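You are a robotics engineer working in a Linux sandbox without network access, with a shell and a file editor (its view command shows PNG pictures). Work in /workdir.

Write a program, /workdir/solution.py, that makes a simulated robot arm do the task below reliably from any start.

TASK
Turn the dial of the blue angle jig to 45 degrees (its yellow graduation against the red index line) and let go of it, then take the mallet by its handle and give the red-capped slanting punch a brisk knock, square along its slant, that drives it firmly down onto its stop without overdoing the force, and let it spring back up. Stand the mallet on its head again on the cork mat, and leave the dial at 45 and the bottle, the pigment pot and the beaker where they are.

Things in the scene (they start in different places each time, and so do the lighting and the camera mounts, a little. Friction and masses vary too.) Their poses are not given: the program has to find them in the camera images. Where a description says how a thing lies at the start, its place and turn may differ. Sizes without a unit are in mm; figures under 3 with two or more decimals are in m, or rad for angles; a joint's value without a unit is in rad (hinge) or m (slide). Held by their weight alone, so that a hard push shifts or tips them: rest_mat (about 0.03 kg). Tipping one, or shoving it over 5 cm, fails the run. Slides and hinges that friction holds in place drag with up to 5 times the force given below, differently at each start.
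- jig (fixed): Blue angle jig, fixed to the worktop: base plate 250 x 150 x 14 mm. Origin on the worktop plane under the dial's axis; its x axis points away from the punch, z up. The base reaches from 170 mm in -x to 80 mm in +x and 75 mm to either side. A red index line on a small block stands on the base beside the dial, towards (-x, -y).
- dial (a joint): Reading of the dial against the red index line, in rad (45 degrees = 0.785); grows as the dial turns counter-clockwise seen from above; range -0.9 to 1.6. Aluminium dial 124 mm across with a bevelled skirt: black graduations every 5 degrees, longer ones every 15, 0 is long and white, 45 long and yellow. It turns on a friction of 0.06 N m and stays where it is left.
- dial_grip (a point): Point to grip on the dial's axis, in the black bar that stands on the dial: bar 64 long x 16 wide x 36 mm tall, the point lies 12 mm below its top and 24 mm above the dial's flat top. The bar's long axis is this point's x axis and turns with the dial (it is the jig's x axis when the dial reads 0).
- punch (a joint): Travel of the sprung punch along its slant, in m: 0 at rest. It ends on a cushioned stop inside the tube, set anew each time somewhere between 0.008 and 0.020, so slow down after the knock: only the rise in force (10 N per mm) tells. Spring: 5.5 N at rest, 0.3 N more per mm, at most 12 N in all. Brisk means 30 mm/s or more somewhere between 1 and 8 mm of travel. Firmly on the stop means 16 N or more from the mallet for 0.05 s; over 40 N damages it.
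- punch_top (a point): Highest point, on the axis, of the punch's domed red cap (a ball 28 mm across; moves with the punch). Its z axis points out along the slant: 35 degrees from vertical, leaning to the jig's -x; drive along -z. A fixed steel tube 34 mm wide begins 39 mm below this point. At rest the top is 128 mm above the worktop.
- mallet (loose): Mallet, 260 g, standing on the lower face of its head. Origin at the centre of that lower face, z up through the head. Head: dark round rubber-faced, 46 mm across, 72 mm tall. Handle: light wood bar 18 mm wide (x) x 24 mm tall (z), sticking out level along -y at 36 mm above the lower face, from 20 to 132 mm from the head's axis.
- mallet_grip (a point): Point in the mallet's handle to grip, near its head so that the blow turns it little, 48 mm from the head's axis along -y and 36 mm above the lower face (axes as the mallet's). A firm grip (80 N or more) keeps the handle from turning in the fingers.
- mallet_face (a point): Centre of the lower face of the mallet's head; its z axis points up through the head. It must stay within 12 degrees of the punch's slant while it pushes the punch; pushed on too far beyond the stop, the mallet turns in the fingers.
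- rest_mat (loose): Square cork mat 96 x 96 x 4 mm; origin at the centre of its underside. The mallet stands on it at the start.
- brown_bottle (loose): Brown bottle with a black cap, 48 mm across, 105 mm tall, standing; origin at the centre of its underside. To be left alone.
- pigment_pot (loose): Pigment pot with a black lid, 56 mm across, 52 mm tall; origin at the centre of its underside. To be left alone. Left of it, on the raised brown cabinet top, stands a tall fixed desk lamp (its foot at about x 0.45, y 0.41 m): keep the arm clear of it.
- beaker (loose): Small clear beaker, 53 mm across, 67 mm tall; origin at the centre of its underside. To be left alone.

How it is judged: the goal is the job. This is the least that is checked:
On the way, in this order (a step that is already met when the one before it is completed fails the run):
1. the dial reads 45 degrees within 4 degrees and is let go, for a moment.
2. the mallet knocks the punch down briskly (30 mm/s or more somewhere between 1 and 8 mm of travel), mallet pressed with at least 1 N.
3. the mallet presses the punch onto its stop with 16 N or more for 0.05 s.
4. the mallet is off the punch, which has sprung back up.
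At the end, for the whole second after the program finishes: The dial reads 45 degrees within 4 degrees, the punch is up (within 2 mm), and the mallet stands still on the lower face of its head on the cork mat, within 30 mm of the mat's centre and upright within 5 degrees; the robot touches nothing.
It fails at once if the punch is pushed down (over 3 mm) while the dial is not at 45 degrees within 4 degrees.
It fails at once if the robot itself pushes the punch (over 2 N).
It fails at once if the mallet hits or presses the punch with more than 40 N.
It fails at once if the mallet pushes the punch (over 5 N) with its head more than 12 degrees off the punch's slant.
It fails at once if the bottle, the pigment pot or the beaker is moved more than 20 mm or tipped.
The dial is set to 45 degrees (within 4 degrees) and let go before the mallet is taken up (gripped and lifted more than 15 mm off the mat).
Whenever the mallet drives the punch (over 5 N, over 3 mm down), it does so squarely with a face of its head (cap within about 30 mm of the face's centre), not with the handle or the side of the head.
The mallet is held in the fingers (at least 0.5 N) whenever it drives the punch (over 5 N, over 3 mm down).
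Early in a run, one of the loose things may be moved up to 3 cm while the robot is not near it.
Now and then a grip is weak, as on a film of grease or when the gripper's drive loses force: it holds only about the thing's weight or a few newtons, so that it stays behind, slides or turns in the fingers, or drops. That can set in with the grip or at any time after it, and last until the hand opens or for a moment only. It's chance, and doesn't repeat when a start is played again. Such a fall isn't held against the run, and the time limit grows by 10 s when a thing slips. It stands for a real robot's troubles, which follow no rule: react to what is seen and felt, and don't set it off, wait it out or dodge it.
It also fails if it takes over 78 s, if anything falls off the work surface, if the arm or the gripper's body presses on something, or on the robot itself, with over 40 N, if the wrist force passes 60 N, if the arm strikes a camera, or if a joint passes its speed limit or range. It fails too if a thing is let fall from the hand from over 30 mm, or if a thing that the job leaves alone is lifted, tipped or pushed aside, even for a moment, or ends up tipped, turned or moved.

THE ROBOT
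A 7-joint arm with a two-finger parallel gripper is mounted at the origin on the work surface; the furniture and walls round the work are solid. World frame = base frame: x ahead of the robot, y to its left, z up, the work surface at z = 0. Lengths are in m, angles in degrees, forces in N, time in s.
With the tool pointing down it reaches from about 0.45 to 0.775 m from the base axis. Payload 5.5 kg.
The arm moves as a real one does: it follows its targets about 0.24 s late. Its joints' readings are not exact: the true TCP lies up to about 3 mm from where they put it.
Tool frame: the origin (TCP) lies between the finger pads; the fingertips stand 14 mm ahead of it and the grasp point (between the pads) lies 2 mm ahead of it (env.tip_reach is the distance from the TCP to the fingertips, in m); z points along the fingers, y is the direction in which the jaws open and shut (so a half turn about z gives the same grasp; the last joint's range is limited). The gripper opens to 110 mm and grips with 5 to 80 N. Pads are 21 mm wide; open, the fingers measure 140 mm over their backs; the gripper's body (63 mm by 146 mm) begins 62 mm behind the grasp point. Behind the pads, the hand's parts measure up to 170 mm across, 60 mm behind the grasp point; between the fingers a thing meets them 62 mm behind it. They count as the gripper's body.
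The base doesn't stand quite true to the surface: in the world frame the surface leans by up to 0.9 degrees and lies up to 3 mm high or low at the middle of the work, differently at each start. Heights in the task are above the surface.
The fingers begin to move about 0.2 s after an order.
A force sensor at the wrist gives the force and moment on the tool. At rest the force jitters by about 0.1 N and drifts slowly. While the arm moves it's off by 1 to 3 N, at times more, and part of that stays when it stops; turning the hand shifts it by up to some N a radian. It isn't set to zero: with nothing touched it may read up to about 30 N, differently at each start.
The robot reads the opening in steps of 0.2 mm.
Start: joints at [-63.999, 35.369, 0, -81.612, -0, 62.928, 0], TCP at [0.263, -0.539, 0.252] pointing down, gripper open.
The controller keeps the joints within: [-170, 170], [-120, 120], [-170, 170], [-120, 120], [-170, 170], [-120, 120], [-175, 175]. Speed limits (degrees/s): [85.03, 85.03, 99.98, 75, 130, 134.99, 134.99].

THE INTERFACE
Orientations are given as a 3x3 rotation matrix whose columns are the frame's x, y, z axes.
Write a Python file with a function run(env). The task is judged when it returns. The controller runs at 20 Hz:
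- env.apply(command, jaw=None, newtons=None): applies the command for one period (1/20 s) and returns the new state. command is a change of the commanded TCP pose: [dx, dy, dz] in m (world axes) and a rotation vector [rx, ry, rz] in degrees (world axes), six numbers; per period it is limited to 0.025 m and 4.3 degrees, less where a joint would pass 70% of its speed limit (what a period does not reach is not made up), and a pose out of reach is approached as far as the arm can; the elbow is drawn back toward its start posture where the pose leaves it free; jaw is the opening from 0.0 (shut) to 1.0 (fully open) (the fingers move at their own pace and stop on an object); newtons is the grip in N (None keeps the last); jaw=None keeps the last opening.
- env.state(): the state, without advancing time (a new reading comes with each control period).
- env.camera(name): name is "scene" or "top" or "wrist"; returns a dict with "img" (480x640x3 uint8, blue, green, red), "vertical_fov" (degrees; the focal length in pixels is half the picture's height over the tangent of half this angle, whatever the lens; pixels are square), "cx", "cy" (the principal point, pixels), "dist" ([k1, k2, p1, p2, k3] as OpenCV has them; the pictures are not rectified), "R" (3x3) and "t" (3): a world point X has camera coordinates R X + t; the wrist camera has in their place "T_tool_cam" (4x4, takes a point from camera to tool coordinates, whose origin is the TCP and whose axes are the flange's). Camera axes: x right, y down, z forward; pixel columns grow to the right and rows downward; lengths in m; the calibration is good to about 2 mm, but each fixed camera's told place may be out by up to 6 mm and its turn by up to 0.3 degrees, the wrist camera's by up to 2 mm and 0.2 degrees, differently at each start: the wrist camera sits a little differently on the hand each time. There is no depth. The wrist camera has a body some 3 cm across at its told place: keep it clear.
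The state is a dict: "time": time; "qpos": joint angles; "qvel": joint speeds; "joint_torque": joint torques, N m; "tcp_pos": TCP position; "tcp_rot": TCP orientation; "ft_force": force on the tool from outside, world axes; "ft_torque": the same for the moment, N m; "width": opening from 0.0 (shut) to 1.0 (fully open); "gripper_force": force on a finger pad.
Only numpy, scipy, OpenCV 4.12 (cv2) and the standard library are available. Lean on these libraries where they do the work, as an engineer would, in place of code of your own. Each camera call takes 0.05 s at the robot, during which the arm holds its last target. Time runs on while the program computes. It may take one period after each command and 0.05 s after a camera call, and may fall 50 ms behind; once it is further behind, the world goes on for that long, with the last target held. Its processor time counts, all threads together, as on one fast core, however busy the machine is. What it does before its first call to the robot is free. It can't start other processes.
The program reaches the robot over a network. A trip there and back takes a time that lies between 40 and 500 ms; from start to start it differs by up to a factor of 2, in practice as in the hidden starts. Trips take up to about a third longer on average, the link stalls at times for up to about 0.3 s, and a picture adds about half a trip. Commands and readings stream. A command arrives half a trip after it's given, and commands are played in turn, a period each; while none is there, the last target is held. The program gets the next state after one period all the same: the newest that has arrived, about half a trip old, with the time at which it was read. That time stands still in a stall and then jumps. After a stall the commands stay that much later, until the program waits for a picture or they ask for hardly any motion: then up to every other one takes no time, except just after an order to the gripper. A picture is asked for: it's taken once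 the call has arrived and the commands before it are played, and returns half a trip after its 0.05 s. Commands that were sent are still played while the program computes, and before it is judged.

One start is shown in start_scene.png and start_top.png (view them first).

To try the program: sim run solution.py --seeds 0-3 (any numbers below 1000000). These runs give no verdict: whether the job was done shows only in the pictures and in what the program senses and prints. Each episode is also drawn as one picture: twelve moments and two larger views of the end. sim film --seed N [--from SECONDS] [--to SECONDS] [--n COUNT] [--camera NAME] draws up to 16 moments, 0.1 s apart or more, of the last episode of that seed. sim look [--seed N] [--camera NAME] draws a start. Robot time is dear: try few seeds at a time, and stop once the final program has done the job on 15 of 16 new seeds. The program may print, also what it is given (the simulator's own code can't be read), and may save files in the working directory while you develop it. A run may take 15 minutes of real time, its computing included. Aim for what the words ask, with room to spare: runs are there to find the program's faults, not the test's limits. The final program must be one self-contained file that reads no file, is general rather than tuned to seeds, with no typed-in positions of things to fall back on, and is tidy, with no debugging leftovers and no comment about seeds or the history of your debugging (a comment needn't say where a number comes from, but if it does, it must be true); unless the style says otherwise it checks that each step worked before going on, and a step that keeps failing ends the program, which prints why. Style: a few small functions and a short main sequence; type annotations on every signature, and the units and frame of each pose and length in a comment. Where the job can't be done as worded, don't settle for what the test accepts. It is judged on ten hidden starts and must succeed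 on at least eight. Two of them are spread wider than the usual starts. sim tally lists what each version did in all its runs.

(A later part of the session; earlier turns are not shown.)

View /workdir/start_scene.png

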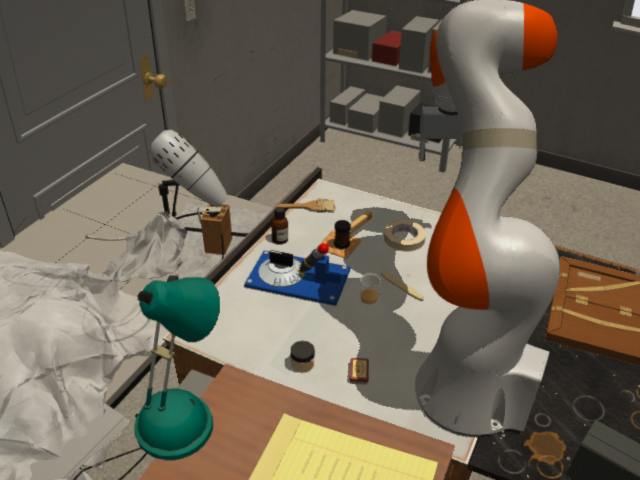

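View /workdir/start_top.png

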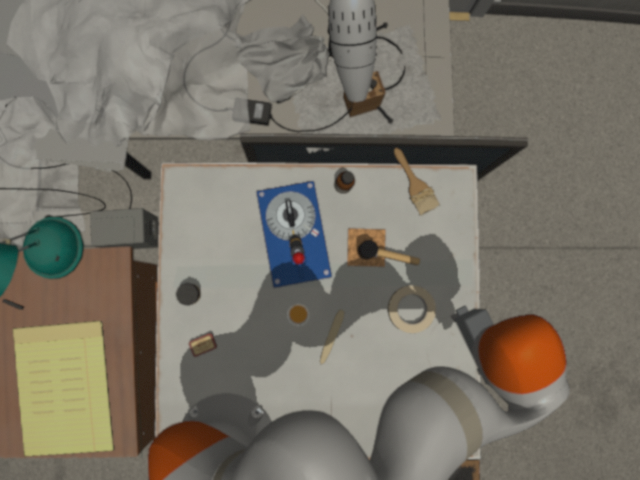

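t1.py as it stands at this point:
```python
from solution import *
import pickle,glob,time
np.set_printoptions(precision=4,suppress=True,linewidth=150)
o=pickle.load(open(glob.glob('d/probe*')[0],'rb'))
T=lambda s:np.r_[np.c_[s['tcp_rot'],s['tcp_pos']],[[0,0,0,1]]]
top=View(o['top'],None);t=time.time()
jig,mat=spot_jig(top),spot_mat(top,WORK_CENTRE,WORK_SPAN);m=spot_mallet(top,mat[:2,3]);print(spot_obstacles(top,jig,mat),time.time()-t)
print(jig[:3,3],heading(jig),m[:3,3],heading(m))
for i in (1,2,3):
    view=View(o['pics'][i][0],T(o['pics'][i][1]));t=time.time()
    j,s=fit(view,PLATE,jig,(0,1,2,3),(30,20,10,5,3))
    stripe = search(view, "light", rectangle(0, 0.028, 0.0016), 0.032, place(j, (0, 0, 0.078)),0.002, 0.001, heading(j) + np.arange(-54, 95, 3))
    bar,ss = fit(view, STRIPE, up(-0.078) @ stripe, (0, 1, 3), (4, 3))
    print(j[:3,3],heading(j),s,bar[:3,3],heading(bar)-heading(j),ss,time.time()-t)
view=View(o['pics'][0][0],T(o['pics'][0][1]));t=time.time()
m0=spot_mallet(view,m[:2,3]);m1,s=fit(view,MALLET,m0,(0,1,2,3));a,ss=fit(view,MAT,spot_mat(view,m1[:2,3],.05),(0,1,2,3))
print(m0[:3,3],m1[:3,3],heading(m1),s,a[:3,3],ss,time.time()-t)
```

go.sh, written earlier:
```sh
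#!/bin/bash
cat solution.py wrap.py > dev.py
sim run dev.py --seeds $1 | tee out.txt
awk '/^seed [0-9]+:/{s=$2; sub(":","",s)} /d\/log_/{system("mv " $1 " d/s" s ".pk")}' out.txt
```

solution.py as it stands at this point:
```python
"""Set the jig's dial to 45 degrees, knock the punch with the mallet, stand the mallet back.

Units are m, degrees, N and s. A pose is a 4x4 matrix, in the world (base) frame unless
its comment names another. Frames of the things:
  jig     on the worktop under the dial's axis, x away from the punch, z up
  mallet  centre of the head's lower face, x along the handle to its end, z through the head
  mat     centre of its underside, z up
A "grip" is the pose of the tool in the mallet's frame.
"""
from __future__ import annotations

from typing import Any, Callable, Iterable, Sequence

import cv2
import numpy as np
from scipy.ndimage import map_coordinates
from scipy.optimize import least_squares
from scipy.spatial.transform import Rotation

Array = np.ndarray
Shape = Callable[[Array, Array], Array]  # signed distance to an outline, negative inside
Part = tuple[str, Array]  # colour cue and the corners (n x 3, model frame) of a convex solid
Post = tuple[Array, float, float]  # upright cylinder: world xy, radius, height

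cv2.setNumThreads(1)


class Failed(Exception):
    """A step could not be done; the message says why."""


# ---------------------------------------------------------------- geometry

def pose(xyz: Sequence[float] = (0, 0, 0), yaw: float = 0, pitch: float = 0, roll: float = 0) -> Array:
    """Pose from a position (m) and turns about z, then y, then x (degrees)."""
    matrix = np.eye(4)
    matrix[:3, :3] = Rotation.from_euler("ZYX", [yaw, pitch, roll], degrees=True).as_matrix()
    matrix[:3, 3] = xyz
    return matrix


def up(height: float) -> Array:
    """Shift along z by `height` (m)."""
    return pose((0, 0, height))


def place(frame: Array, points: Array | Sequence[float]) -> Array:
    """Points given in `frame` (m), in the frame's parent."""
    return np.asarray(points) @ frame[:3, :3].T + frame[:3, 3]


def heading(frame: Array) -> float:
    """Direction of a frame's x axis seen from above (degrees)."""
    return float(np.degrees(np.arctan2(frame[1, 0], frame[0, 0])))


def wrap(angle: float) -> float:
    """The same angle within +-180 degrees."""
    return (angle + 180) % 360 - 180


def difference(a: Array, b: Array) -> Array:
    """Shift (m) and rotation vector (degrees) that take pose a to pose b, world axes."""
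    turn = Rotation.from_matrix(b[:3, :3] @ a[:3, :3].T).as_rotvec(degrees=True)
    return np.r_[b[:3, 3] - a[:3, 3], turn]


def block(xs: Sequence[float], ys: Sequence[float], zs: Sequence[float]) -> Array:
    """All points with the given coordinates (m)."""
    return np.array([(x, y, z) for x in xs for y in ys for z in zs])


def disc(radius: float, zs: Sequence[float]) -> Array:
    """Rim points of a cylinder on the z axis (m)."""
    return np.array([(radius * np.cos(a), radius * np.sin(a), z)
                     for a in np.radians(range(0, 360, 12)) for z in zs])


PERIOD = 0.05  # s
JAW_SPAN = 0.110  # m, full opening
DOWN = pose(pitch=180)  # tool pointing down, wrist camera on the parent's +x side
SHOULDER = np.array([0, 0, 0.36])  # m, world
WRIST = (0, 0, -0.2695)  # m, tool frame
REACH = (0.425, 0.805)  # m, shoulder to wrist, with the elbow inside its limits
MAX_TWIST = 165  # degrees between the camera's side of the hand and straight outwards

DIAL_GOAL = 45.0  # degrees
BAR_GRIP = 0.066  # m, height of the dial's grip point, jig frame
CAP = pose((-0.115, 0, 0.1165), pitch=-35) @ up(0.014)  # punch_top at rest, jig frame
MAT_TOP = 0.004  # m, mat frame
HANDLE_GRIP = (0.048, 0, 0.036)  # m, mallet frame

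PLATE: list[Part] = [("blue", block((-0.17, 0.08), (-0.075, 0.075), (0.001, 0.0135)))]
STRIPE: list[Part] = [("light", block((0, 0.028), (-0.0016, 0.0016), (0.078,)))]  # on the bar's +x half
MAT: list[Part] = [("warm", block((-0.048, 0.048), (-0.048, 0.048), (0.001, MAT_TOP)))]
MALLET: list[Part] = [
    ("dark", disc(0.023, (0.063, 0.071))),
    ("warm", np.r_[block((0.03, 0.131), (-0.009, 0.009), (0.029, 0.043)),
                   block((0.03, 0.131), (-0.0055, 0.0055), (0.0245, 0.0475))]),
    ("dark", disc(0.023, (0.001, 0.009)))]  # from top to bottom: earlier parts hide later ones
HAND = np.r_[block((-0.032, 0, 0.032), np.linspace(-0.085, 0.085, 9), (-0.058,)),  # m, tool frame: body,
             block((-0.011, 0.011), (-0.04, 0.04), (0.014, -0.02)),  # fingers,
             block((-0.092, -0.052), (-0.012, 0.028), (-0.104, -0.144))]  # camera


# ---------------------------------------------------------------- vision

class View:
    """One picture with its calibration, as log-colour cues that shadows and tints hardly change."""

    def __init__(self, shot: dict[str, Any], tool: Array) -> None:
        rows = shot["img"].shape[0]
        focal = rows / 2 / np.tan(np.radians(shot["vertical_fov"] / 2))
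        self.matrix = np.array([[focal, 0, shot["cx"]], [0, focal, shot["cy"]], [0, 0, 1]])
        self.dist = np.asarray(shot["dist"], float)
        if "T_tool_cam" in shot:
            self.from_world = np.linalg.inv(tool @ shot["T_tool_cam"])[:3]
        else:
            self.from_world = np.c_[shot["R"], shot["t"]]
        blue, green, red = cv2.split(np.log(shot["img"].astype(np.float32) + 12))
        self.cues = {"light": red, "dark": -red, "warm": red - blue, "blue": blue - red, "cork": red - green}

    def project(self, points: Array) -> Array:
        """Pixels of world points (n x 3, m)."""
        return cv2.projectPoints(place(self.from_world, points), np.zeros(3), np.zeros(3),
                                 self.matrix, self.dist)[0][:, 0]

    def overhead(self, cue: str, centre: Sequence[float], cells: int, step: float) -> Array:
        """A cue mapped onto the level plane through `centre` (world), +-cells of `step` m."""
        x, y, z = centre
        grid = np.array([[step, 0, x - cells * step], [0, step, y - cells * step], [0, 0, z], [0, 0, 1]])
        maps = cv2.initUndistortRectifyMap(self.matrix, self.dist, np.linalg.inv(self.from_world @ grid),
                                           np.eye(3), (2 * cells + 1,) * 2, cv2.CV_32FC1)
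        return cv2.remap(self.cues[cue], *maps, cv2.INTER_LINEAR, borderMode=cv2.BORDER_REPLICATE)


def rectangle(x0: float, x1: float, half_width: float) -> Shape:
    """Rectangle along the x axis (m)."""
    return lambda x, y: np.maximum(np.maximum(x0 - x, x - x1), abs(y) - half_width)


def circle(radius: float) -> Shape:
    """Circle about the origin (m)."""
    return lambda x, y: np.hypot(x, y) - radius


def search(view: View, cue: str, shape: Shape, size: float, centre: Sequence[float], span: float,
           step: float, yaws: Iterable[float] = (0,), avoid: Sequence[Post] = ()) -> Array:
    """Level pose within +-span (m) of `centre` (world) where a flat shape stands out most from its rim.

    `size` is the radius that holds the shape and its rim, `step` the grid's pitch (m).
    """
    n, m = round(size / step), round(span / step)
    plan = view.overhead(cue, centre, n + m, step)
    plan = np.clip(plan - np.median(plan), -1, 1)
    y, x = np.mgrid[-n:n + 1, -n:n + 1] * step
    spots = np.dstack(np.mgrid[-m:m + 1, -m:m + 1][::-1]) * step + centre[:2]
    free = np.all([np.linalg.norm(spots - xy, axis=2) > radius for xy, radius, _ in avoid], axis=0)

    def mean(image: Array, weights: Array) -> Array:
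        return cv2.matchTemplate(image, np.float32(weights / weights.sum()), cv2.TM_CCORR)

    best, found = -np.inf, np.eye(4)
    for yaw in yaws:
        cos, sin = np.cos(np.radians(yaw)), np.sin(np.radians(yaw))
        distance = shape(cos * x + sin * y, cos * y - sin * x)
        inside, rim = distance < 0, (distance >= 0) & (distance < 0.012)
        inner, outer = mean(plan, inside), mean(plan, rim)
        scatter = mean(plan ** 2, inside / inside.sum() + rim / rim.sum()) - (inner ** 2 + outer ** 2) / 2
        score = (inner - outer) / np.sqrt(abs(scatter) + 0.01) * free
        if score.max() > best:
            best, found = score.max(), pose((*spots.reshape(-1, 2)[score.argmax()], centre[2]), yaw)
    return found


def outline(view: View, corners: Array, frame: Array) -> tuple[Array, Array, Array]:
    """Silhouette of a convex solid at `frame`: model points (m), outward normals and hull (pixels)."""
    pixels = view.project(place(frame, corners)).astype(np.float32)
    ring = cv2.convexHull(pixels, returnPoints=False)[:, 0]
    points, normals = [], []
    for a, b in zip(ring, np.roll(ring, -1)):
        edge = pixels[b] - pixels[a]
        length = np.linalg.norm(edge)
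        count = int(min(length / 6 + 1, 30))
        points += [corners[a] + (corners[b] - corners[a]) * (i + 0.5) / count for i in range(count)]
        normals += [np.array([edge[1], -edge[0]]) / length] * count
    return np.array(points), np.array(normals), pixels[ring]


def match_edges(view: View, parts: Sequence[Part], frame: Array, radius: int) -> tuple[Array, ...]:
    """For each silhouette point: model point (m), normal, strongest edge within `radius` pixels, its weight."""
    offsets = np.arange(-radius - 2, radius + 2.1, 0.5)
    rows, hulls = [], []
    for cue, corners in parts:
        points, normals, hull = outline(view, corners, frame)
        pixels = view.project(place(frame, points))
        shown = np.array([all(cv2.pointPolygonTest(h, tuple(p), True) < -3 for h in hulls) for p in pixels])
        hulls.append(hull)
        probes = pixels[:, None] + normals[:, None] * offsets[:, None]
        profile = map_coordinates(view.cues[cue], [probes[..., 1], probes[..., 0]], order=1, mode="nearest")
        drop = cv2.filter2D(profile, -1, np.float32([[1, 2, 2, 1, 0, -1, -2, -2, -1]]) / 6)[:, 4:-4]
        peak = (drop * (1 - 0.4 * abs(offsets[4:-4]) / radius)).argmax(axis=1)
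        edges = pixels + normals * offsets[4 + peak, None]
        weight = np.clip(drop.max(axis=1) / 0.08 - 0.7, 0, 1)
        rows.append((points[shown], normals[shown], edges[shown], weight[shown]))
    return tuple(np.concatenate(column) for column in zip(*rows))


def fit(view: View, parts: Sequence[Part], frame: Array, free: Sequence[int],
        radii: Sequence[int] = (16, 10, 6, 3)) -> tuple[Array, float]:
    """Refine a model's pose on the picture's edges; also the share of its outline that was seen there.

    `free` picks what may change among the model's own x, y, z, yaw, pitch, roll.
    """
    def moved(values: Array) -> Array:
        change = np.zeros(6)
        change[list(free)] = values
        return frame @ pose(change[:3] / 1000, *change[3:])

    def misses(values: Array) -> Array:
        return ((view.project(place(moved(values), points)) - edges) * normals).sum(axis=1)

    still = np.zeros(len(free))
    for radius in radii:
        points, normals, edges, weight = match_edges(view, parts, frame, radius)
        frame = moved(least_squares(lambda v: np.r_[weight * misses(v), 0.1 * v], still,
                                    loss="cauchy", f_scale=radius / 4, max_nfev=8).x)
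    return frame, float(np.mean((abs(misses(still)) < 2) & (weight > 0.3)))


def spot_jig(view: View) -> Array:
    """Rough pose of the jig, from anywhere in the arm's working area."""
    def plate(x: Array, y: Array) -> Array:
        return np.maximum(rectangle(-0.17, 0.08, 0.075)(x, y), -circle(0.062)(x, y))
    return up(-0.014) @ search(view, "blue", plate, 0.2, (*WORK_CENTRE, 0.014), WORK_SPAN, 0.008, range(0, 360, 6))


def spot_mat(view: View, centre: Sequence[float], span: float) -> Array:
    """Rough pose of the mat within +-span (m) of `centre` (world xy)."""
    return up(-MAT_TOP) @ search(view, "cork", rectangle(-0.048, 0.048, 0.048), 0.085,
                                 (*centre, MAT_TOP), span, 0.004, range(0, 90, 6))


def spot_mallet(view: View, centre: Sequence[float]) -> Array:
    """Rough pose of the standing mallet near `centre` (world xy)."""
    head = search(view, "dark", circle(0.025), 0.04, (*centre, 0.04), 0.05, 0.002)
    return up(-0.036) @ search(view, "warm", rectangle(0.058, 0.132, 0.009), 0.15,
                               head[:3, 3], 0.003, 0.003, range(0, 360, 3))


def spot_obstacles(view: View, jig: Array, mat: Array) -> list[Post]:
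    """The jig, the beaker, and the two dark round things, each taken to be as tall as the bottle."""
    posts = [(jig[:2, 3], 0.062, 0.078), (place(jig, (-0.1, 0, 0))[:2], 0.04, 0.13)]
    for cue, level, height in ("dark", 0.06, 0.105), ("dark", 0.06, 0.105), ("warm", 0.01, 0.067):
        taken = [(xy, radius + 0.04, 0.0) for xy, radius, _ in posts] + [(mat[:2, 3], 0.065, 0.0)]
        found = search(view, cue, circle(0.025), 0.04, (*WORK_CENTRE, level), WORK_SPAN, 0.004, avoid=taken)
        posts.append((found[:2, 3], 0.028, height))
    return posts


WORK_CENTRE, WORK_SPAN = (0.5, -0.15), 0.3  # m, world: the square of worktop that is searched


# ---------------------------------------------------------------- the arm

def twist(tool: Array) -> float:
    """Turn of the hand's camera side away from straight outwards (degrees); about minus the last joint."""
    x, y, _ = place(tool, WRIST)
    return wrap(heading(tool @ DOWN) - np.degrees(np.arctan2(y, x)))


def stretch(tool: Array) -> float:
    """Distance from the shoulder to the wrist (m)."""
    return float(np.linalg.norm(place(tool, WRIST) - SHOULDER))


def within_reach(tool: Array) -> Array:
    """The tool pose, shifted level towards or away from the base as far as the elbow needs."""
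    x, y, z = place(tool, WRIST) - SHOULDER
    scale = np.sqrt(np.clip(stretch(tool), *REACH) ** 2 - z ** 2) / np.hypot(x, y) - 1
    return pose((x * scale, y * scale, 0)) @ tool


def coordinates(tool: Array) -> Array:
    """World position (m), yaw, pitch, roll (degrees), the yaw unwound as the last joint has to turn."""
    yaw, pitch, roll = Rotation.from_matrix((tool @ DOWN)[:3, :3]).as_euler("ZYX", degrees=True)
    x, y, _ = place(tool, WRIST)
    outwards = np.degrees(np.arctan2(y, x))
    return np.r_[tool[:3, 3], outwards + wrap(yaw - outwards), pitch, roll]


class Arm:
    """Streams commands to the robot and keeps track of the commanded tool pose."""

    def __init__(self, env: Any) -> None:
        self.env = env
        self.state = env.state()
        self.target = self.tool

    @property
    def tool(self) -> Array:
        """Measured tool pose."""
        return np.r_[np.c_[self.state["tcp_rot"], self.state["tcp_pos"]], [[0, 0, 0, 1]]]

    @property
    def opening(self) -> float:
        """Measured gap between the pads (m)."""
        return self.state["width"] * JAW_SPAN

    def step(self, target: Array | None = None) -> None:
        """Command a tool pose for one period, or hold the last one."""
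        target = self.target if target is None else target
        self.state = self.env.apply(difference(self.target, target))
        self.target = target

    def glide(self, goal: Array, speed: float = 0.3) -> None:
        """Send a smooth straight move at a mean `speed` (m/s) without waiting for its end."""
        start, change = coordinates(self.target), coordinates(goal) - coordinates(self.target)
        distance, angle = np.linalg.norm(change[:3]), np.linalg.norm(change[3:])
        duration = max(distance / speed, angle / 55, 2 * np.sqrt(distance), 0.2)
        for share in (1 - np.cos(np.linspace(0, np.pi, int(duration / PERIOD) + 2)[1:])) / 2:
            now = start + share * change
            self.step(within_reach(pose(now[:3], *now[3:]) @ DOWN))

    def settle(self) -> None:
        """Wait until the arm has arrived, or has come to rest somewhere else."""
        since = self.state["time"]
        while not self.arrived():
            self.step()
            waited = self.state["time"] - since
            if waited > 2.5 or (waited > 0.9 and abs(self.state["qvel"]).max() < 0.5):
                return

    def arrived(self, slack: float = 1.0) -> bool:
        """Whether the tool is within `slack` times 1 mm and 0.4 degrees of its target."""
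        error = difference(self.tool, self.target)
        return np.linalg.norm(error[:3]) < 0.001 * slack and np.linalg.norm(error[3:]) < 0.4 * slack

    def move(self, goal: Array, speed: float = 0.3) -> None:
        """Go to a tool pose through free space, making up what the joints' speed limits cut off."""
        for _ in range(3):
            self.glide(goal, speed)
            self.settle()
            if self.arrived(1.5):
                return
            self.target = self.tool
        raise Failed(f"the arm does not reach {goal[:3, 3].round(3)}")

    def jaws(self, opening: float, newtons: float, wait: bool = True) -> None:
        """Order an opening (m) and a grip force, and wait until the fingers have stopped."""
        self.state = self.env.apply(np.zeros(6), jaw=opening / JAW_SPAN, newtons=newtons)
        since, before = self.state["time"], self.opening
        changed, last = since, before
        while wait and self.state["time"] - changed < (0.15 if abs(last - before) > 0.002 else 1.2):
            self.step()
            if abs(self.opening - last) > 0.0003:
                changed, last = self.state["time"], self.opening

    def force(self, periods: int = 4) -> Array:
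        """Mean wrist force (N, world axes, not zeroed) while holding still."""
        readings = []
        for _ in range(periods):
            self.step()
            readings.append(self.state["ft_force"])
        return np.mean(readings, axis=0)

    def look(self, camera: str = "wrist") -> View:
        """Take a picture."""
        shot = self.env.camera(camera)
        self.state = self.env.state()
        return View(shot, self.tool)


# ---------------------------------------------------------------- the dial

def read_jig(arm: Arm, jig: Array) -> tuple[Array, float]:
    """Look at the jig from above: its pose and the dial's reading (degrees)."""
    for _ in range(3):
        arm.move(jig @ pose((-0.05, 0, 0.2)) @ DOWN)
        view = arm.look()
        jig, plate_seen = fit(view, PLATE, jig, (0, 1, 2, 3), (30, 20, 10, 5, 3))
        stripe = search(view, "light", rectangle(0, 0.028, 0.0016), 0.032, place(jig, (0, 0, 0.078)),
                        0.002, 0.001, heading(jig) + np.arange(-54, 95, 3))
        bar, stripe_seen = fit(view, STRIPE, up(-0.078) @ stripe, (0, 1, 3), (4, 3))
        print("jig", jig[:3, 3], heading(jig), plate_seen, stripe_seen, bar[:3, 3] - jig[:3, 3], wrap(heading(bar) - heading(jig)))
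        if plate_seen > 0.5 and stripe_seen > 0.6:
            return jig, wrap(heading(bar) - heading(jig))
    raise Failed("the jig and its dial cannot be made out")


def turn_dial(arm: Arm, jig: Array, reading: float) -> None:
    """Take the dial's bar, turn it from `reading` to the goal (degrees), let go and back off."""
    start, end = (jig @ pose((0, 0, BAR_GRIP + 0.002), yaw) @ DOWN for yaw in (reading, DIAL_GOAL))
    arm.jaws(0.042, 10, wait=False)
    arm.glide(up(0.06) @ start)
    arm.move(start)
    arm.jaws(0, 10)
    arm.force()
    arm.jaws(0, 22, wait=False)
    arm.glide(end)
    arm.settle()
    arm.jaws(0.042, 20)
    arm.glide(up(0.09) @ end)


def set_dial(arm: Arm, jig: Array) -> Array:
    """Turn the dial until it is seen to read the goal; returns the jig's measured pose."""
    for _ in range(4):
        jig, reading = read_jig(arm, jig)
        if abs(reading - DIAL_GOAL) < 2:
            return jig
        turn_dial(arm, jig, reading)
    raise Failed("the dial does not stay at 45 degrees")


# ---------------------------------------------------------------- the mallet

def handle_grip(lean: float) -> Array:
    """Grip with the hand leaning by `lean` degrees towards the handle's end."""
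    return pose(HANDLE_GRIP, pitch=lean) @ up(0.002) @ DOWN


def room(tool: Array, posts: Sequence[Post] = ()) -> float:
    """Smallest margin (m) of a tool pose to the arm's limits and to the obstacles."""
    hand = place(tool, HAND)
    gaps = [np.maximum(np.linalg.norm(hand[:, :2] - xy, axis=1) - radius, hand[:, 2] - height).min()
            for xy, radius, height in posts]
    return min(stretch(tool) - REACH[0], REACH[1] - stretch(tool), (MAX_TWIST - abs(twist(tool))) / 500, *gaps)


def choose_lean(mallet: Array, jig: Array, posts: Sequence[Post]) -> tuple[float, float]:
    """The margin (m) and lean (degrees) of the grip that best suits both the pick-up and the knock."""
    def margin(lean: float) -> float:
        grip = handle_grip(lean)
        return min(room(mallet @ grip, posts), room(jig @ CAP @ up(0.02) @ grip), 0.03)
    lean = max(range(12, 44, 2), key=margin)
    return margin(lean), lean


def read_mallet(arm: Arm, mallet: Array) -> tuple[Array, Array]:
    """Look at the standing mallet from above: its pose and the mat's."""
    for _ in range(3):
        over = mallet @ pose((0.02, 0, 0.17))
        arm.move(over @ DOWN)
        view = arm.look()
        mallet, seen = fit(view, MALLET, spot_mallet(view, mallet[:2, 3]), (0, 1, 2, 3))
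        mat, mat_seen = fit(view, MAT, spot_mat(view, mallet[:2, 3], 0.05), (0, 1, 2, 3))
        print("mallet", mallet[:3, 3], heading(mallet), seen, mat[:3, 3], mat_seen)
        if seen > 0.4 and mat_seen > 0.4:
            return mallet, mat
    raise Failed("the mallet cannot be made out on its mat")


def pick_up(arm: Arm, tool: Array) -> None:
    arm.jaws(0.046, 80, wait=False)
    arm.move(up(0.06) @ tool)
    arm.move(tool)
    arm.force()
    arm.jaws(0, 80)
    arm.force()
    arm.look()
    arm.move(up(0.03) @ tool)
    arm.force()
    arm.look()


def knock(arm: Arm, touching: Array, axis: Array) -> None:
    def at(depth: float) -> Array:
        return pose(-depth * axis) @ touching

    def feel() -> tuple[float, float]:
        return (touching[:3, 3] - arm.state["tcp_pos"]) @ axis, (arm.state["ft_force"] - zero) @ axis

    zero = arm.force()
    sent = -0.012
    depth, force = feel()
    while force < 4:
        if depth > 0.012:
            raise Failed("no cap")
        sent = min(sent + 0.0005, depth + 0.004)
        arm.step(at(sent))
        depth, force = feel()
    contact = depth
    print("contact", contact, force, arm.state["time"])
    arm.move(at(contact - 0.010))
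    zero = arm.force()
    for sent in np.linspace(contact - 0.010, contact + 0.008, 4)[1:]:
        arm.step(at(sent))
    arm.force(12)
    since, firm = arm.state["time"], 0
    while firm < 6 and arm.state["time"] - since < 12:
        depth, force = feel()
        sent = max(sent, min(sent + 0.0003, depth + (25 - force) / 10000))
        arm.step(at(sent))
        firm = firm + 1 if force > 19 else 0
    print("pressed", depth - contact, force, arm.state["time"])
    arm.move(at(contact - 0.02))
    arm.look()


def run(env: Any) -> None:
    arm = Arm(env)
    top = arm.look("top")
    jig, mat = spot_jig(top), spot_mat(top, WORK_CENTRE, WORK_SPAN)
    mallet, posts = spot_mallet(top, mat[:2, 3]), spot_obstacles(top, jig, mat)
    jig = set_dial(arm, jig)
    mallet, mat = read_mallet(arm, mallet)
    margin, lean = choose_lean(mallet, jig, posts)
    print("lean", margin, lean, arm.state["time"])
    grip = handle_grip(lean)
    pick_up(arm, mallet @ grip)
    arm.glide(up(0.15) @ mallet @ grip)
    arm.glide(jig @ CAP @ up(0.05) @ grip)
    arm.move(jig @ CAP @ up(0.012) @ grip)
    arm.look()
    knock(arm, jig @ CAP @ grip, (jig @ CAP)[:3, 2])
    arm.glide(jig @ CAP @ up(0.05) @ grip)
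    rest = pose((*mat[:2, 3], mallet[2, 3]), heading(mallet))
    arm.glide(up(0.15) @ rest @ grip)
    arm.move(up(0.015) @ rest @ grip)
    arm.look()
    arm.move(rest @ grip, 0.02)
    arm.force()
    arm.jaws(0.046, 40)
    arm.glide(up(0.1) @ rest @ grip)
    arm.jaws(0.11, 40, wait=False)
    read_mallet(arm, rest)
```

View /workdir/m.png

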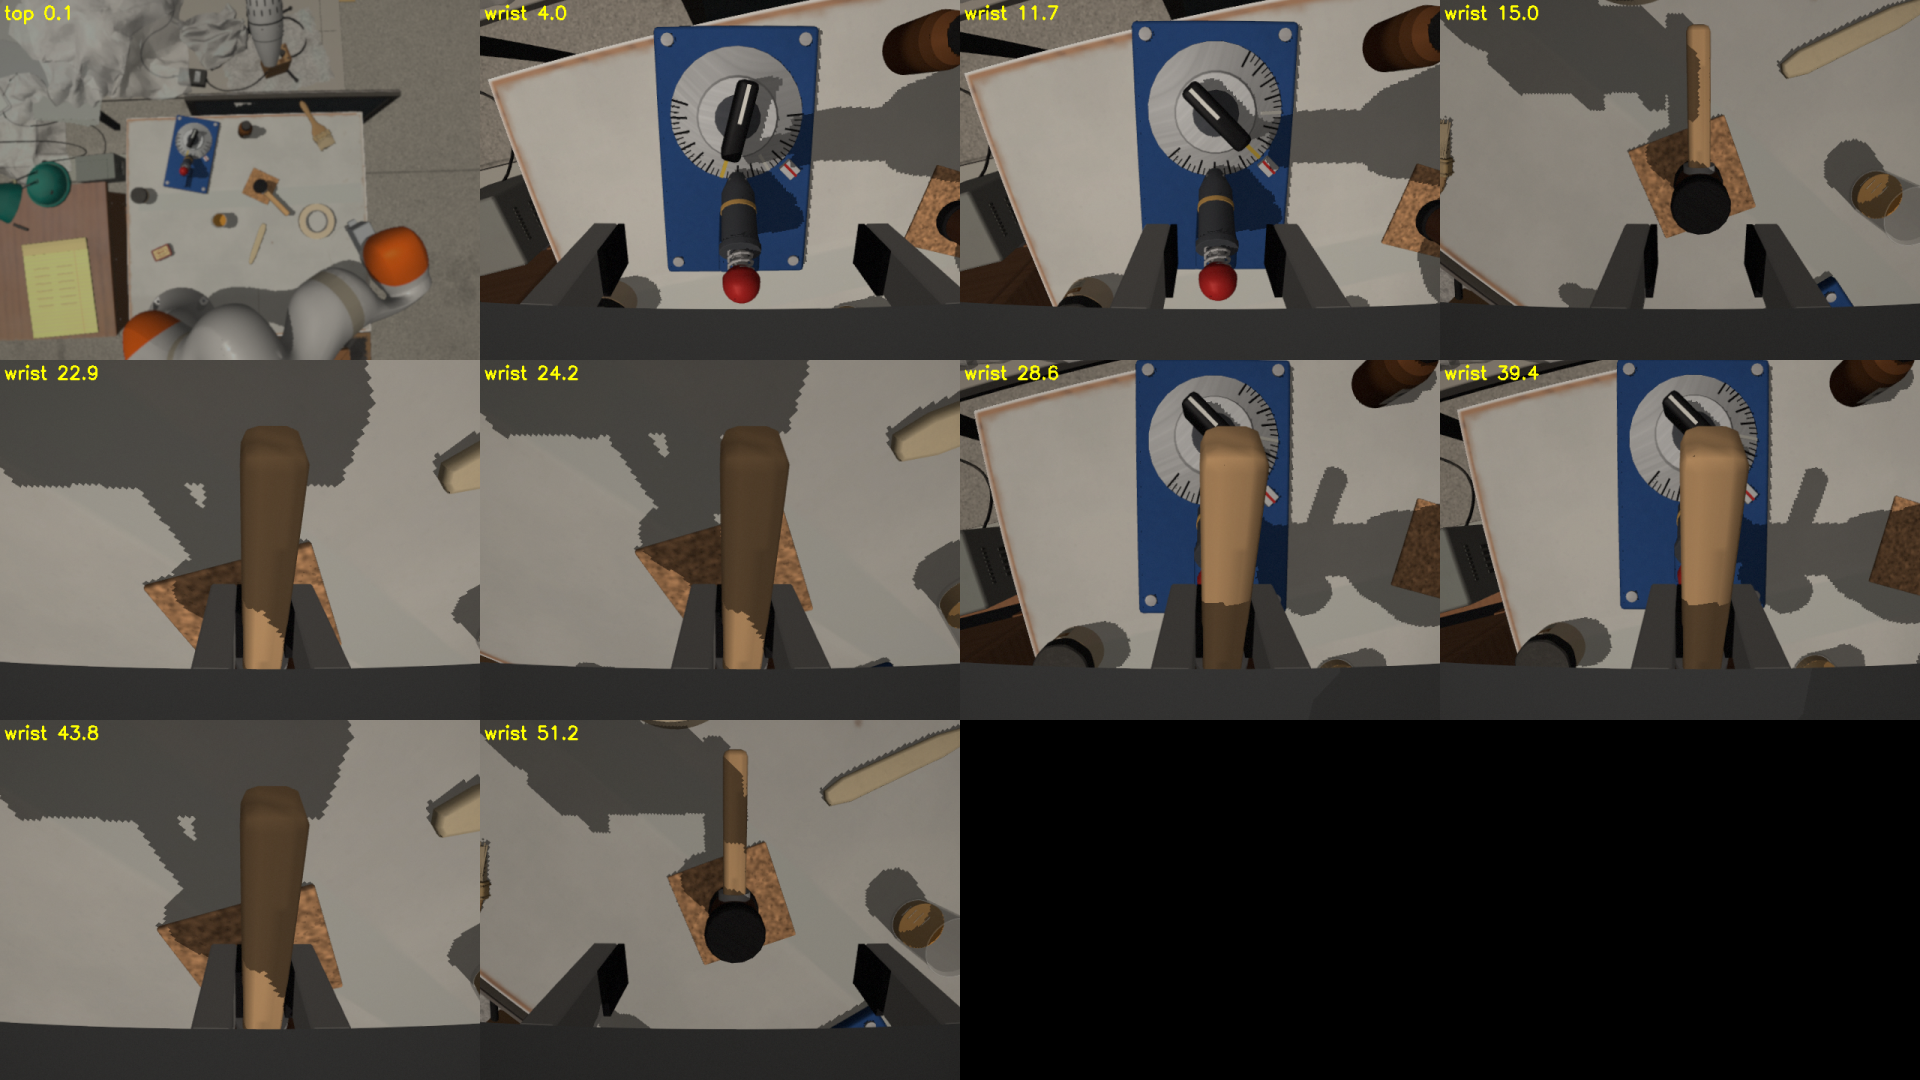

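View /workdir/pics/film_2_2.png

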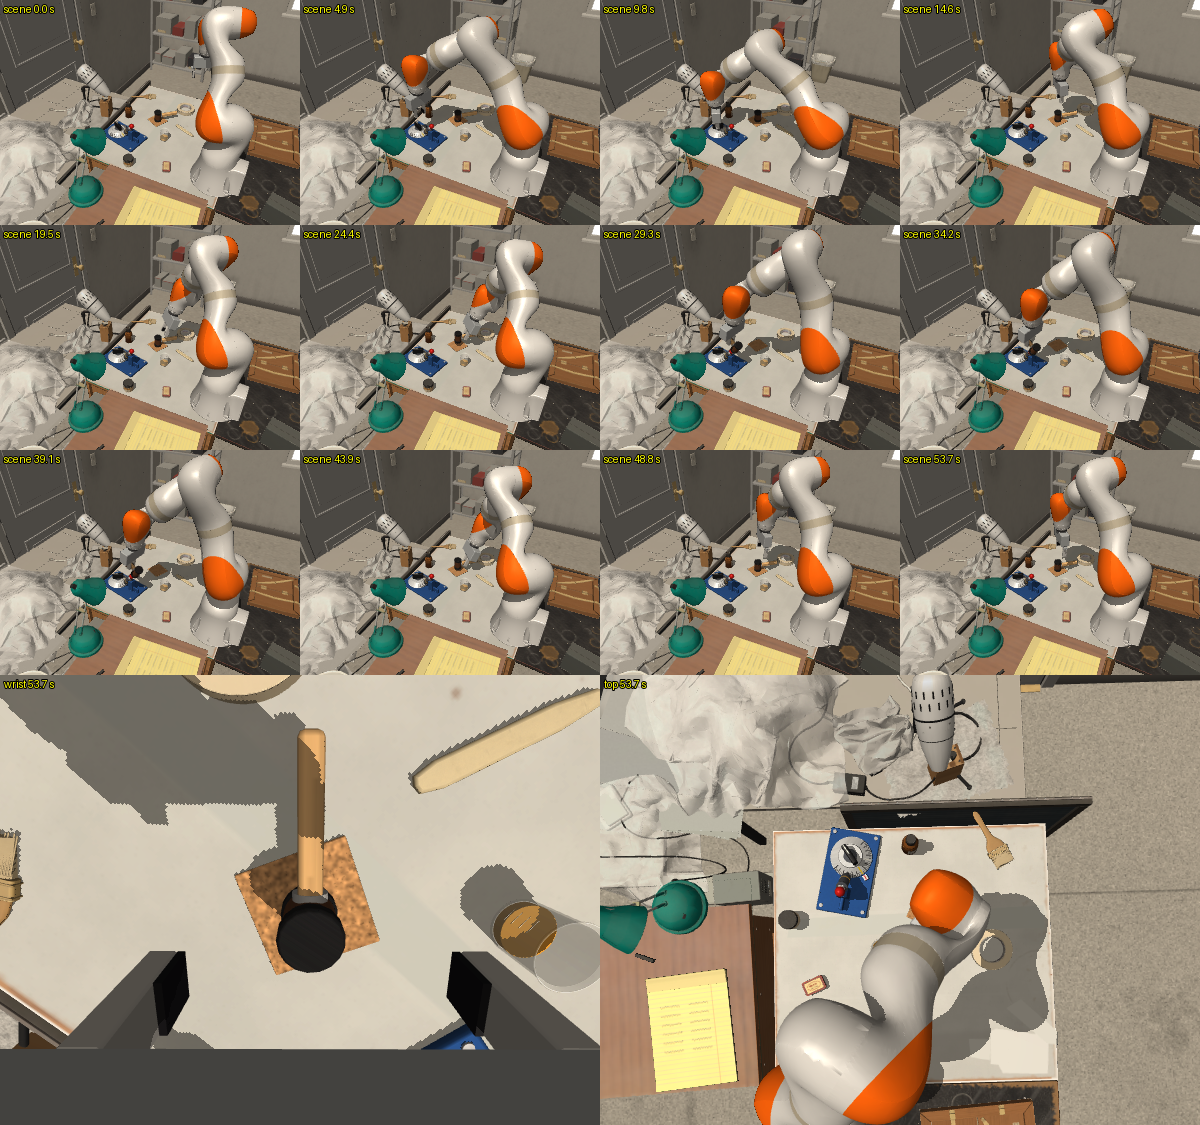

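```bash
cd /workdir; python3 - <<'E'
import pickle,numpy as np
np.set_printoptions(precision=0,suppress=True,linewidth=170)
log,pics=pickle.load(open('d/s2.pk','rb'))
lim=np.array([85,85,100,75,130,135,135])
for c,j,n,s,w in log[::3]:
    r=abs(s['qvel'])/lim*100
    if r.max()>45 or 18<s['time']<19: print(f"{s['time']:.2f}",s['qpos'],r,'/'.join(w[:3]))
print(np.round([s['qvel'] for c,j,n,s,w in log if 18<s['time']<18.3],2).tolist())
E
```

```text
2.59 [ -39.   27.    9. -100.   -5.   53.    8.] [48.  4. 12.  3.  6.  3. 12.] glide/move/read_jig
2.74 [-33.  28.  11. -99.  -7.  53.  10.] [47. 11. 10. 10.  6.  1. 11.] glide/move/read_jig
7.79 [-10.  53.   7. -82.  -8.  46.   2.] [12.  1. 15.  0. 13.  1. 48.] glide/turn_dial/set_dial
7.95 [-11.  53.   9. -82. -10.  46.  -9.] [11.  1. 14.  0. 12.  1. 48.] glide/turn_dial/set_dial
10.79 [ -6.  40.   1. -86.  -1.  54. -15.] [15. 18. 18. 19. 11.  0. 48.] glide/move/read_jig
16.68 [ -24.   35.  -16. -100.   18.   47.   88.] [50.  6. 28. 14. 26. 12. 35.] glide/move/pick_up
16.79 [ -29.   36.  -12. -101.   22.   45.   82.] [61. 12. 34. 13. 32. 12. 45.] settle/move/pick_up
17.00 [ -40.   39.   -5. -103.   30.   43.   70.] [46. 14. 26.  5. 21.  5. 32.] settle/move/pick_up
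18.04 [ -49.   41.    2. -103.   31.   41.   65.] [3. 0. 4. 0. 3. 1. 2.] settle/move/pick_up
18.20 [ -49.   41.    3. -103.   31.   41.   66.] [3. 0. 4. 0. 3. 1. 2.] settle/move/pick_up
18.35 [ -49.   41.    3. -103.   30.   40.   66.] [3. 0. 3. 0. 2. 1. 2.] settle/move/pick_up
18.48 [ -50.   41.    4. -103.   30.   40.   67.] [3. 0. 3. 0. 2. 1. 2.] settle/move/pick_up
18.65 [ -50.   41.    4. -103.   29.   40.   67.] [3. 0. 3. 0. 2. 1. 2.] settle/move/pick_up
18.80 [ -51.   41.    5. -103.   29.   40.   67.] [3. 0. 3. 0. 2. 1. 2.] settle/move/pick_up
18.95 [ -51.   41.    5. -103.   28.   40.   68.] [3. 0. 3. 0. 2. 1. 2.] settle/move/pick_up
18.97 [ -51.   41.    5. -103.   28.   40.   68.] [3. 0. 3. 0. 2. 1. 2.] settle/move/pick_up
47.65 [ -48.   36.    6. -102.   19.   43.   79.] [59. 13. 30.  7. 30.  5. 42.] settle/move/read_mallet
[[-2.92, 0.11, 3.85, 0.09, -3.63, -1.03, 2.59], [-2.93, 0.16, 3.82, -0.01, -3.48, -1.09, 2.66], [-2.8, 0.17, 3.79, 0.02, -3.46, -1.0, 2.54], [-2.89, 0.16, 3.61, -0.02, -3.35, -0.99, 2.5], [-2.72, 0.07, 3.61, -0.01, -3.36, -0.89, 2.51]]
```

```bash
cd /workdir; python3 - <<'E'
s=open('solution.py').read()
a=s.index("    def mean(image: Array"); b=s.index("def outline(")
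s=s[:a]+'''    yaws = np.fromiter(yaws, float)
    cos, sin = (f(np.radians(yaws))[:, None, None] for f in (np.cos, np.sin))
    distance = shape(cos * x + sin * y, cos * y - sin * x)[:, ::-1, ::-1]
    inside, rim = (np.float32(mask / mask.sum(axis=(1, 2), keepdims=True))
                   for mask in (distance < 0, (distance >= 0) & (distance < 0.012)))
    inner, outer, squares = (fftconvolve(image[None], weights, "valid", axes=(1, 2))
                             for image, weights in ((plan, inside), (plan, rim), (plan ** 2, inside + rim)))
    score = (inner - outer) / np.sqrt(abs(squares - (inner ** 2 + outer ** 2) / 2) + 0.01) * free
    turn, row, column = np.unravel_index(score.argmax(), score.shape)
    return pose((*spots[row, column], centre[2]), yaws[turn])


'''+s[b:]
s=s.replace("avoid], axis=0)\n\n","avoid], axis=0)\n")
s=s.replace("from scipy.spatial","from scipy.signal import fftconvolve\nfrom scipy.spatial")
a=s.index("    def glide("); b=s.index("    def arrived(")
s=s[:a]+'''    def glide(self, goal: Array, speed: float = 0.35) -> None:
        """Send a smooth straight move, at a mean `speed` (m/s) at most, without waiting for its end."""
        start, change = coordinates(self.target), coordinates(goal) - coordinates(self.target)

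        def along(share: float) -> Array:
            now = start + share * change
            return within_reach(pose(now[:3], *now[3:]) @ DOWN)

        distance, angle = np.linalg.norm(change[:3]), np.linalg.norm(change[3:])
        swing = abs(np.diff([arm_angles(along(share)) for share in np.linspace(0, 1, 5)], axis=0)).max() * 4
        duration = max(distance / min(speed, 0.3), angle / 52, swing / 30, 1.8 * np.sqrt(distance), 0.15)
        for share in (1 - np.cos(np.linspace(0, np.pi, int(duration / PERIOD) + 2)[1:])) / 2:
            self.step(along(share))

    def settle(self) -> None:
        """Wait until the arm has arrived, or has come to rest somewhere else."""
        since, last = self.state["time"] + 0.5, self.tool
        while not self.arrived() and self.state["time"] < since + 0.4:
            self.step()
            if np.linalg.norm(difference(last, self.tool) * [2000, 2000, 2000, 5, 5, 5]) > 1:
                since, last = max(since, self.state["time"]), self.tool

'''+s[b:]
s=s.replace('''def within_reach''','''def arm_angles(tool: Array) -> Array:
    """Base, shoulder and elbow angles (degrees) with the elbow up."""
    x, y, z = place(tool, WRIST) - SHOULDER
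    elbow = 2 * np.arccos(min(stretch(tool) / ARM_LENGTH, 1))
    return np.degrees([np.arctan2(y, x), np.arctan2(np.hypot(x, y), z) - elbow / 2, elbow])


def within_reach''')
s=s.replace("REACH = (","ARM_LENGTH = 0.82  # m, upper arm plus forearm, which are nearly equal\nREACH = (")
s=s.replace("contact + 0.008, 4","contact + 0.009, 4")
open('solution.py','w').write(s)
E
python3 t1.py; ./go.sh 3-8
```

```text
[(array([0.62 , 0.002]), 0.062, 0.078), (array([ 0.5222, -0.0188]), 0.04, 0.13), (array([ 0.62 , -0.202]), 0.028, 0.105), (array([0.336, 0.11 ]), 0.028, 0.105), (array([ 0.396, -0.138]), 0.028, 0.067)] 1.034419298171997
[0.62  0.002 0.   ] 12.0 [ 0.49  -0.377  0.004] 168.0
[ 0.6276 -0.0014 -0.0045] 13.0078839199255 0.8559322033898306 [ 0.6279 -0.0013 -0.0045] 8.998343178218754 0.9444444444444444 0.1155242919921875
[ 0.6273 -0.001  -0.0033] 13.057509744649096 0.9333333333333333 [ 0.6294 -0.0002 -0.0033] 9.429586799991775 0.9523809523809523 0.1235194206237793
[ 0.6249 -0.0032 -0.0036] 13.071825396786538 0.9105691056910569 [ 0.6254 -0.0037 -0.0036] 9.972873353883001 0.9444444444444444 0.11782264709472656
[ 0.484 -0.4    0.004] [ 0.495  -0.3859  0.0021] 167.88646060571085 0.9322033898305084 [ 0.5017 -0.3764 -0.0021] 0.7808219178082192 0.38827943801879883
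seed 3: ran (40.54 s, 1.65 s of it while the program computed)
  peaks (forces smoothed over 0.04 s; joint_speed as a share of its limit): {'wrist_N': 23.1, 'joint_speed': 0.56}
  printed:
    d/log_17905222020.pk
    jig [ 0.5827 -0.0644 -0.0042] 2.4803134802816675 0.9583333333333334 0.95 [-0.0029 -0.0003 -0.    ] 6.990536340437927
    jig [ 0.5818 -0.0645 -0.0042] 2.422882929126879 0.8083333333333333 0.95 [-0.0023 -0.0011 -0.    ] 45.12499527233828
    mallet [ 0.5433 -0.2392  0.0001] -100.24889877200184 0.8553459119496856 [ 0.5419 -0.2316 -0.0032] 0.8522727272727273
    lean 0.03 30 14.075
    contact 0.00011160847554941157 4.886123388099746 25.15
    pressed 0.016682307033866094 23.28567432461084 29.4417
    mallet [ 0.5427 -0.2317  0.0001] -99.7187593541579 0.8364779874213837 [ 0.5427 -0.232  -0.0028] 0.8260869565217391
seed 4: ran (37.86 s, 1.18 s of it while the program computed)
  peaks (forces smoothed over 0.04 s; joint_speed as a share of its limit): {'wrist_N': 21.41, 'joint_speed': 0.49}
  printed:
    d/log_17905308246.pk
    jig [ 0.6509 -0.0377 -0.0027] -11.803971362795773 0.9416666666666667 0.95 [-0.0002  0.0004  0.    ] -6.8151166799716805
    jig [ 0.6504 -0.0379 -0.0028] -11.762022951346427 0.7916666666666666 0.95 [-0.0003 -0.0002 -0.    ] 45.001929322060704
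    mallet [ 0.4616 -0.1839  0.0026] -45.41280811101909 0.8227848101265823 [ 0.4616 -0.1849 -0.0001] 0.8260869565217391
    lean 0.03 16 13.4583
    contact 0.0016696687371828482 5.016308022926711 23.6833
    pressed 0.01530784678058631 23.019235896697822 27.4667
    mallet [ 0.4623 -0.1845  0.0032] -45.05954259430974 0.7987421383647799 [ 0.4622 -0.1847 -0.    ] 0.8043478260869565
seed 5: ran (29.74 s, 1.07 s of it while the program computed)
  peaks (forces smoothed over 0.04 s; joint_speed as a share of its limit): {'wrist_N': 22.37, 'joint_speed': 0.49}
  printed:
    d/log_17905319387.pk
    jig [ 0.6453 -0.0147 -0.0024] -6.082690122759482 0.9583333333333334 0.95 [-0.0013 -0.001  -0.    ] -0.10798207010677174
    jig [ 0.6447 -0.0148 -0.0026] -6.204626497384571 0.8333333333333334 0.95 [ 0.0006  0.0001 -0.    ] 44.4657010491413
    mallet [ 0.5226 -0.4011 -0.0036] -118.97213977882845 0.8012820512820513 [ 0.5277 -0.4098 -0.0069] 0.7865168539325843
    lean 0.03 18 14.775
    Traceback (most recent call last):
      File "/workdir/dev.py", line 553, in run
        try: _run(e)
             ~~~~^^^
      File "/workdir/dev.py", line 524, in run
        knock(arm, jig @ CAP @ grip, (jig @ CAP)[:3, 2])
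        ~~~~~^^^^^^^^^^^^^^^^^^^^^^^^^^^^^^^^^^^^^^^^^^^
      File "/workdir/dev.py", line 487, in knock
        raise Failed("no cap")
    program.Failed: no cap
seed 6: ran (44.5 s, 1.44 s of it while the program computed)
  peaks (forces smoothed over 0.04 s; joint_speed as a share of its limit): {'wrist_N': 22.92, 'joint_speed': 0.48}
  printed:
    d/log_17905338964.pk
    jig [ 0.63   -0.0517  0.0007] -3.4312887186283536 0.9666666666666667 0.95 [-0.0004 -0.0001 -0.    ] 2.711952732643624
    jig [ 0.6296 -0.0516  0.0001] -3.51343708313919 0.8083333333333333 0.95 [ 0.0016  0.0006 -0.    ] 45.07810860773719
    mallet [ 0.5787 -0.3231  0.0036] -78.9056292231584 0.8553459119496856 [ 0.5761 -0.3161  0.    ] 0.8444444444444444
    lean 0.03 20 13.7583
    contact 0.0010988457882936417 4.829114851685252 27.5583
    pressed 0.016255564745110352 24.1147799417173 31.9667
    mallet [ 0.5769 -0.3161  0.0038] -78.66834300822859 0.8427672955974843 [ 0.5768 -0.3162  0.0002] 0.8571428571428571
seed 7: ran (45.29 s, 1.33 s of it while the program computed)
  peaks (forces smoothed over 0.04 s; joint_speed as a share of its limit): {'wrist_N': 28.36, 'joint_speed': 0.54}
  printed:
    d/log_17952616456.pk
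    jig [ 0.6345 -0.0062  0.0018] -7.622297045115329 0.9833333333333333 0.95 [-0.0017 -0.0005 -0.    ] -24.33324865555545
    jig [ 0.6342 -0.0064  0.0017] -7.599421987341137 0.8166666666666667 0.95 [-0.0017 -0.0016 -0.    ] 45.342069991512176
    mallet [ 0.5174 -0.3268  0.0008] -124.26156434268272 0.8364779874213837 [ 0.5137 -0.3237 -0.0013] 0.8681318681318682
    lean 0.03 20 15.7417
    contact 0.0014111377754602516 4.6045338932001725 27.7583
    pressed 0.015958157418032224 23.67532311552561 32.1667
    mallet [ 0.5146 -0.3243  0.0013] -123.61826375109341 0.8490566037735849 [ 0.5142 -0.3241 -0.001 ] 0.8695652173913043
seed 8: ran (42.08 s, 1.77 s of it while the program computed)
  peaks (forces smoothed over 0.04 s; joint_speed as a share of its limit): {'wrist_N': 23.3, 'joint_speed': 0.55}
  printed:
    d/log_17952813803.pk
    jig [ 0.619   0.0007 -0.0036] 8.301586657354369 0.9333333333333333 0.95 [ 0.0016  0.     -0.    ] -25.087422470953527
    jig [ 0.6184  0.0007 -0.0035] 8.274788588448398 0.8083333333333333 0.95 [-0.0005 -0.0004 -0.    ] 44.70911895988809
    mallet [ 0.4817 -0.3758  0.0012] -124.04081201827368 0.8375 [ 0.4875 -0.3775 -0.0021] 0.7752808988764045
    lean 0.03 22 15.175
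    contact 0.002153399664892321 4.794899901074146 26.9583
    pressed 0.011716393298150583 24.31462180852197 29.9083
    mallet [ 0.4885 -0.3782  0.0017] -123.59150791105849 0.85 [ 0.4882 -0.3779 -0.0019] 0.8260869565217391
seed 3 drawn, picture: /workdir/pics/film_8_3.png
seed 4 drawn, picture: /workdir/pics/film_8_4.png
seed 5 drawn, picture: /workdir/pics/film_8_5.png
seed 6 drawn, picture: /workdir/pics/film_8_6.png
seed 7 drawn, picture: /workdir/pics/film_8_7.png
seed 8 drawn, picture: /workdir/pics/film_8_8.png
6 run
```

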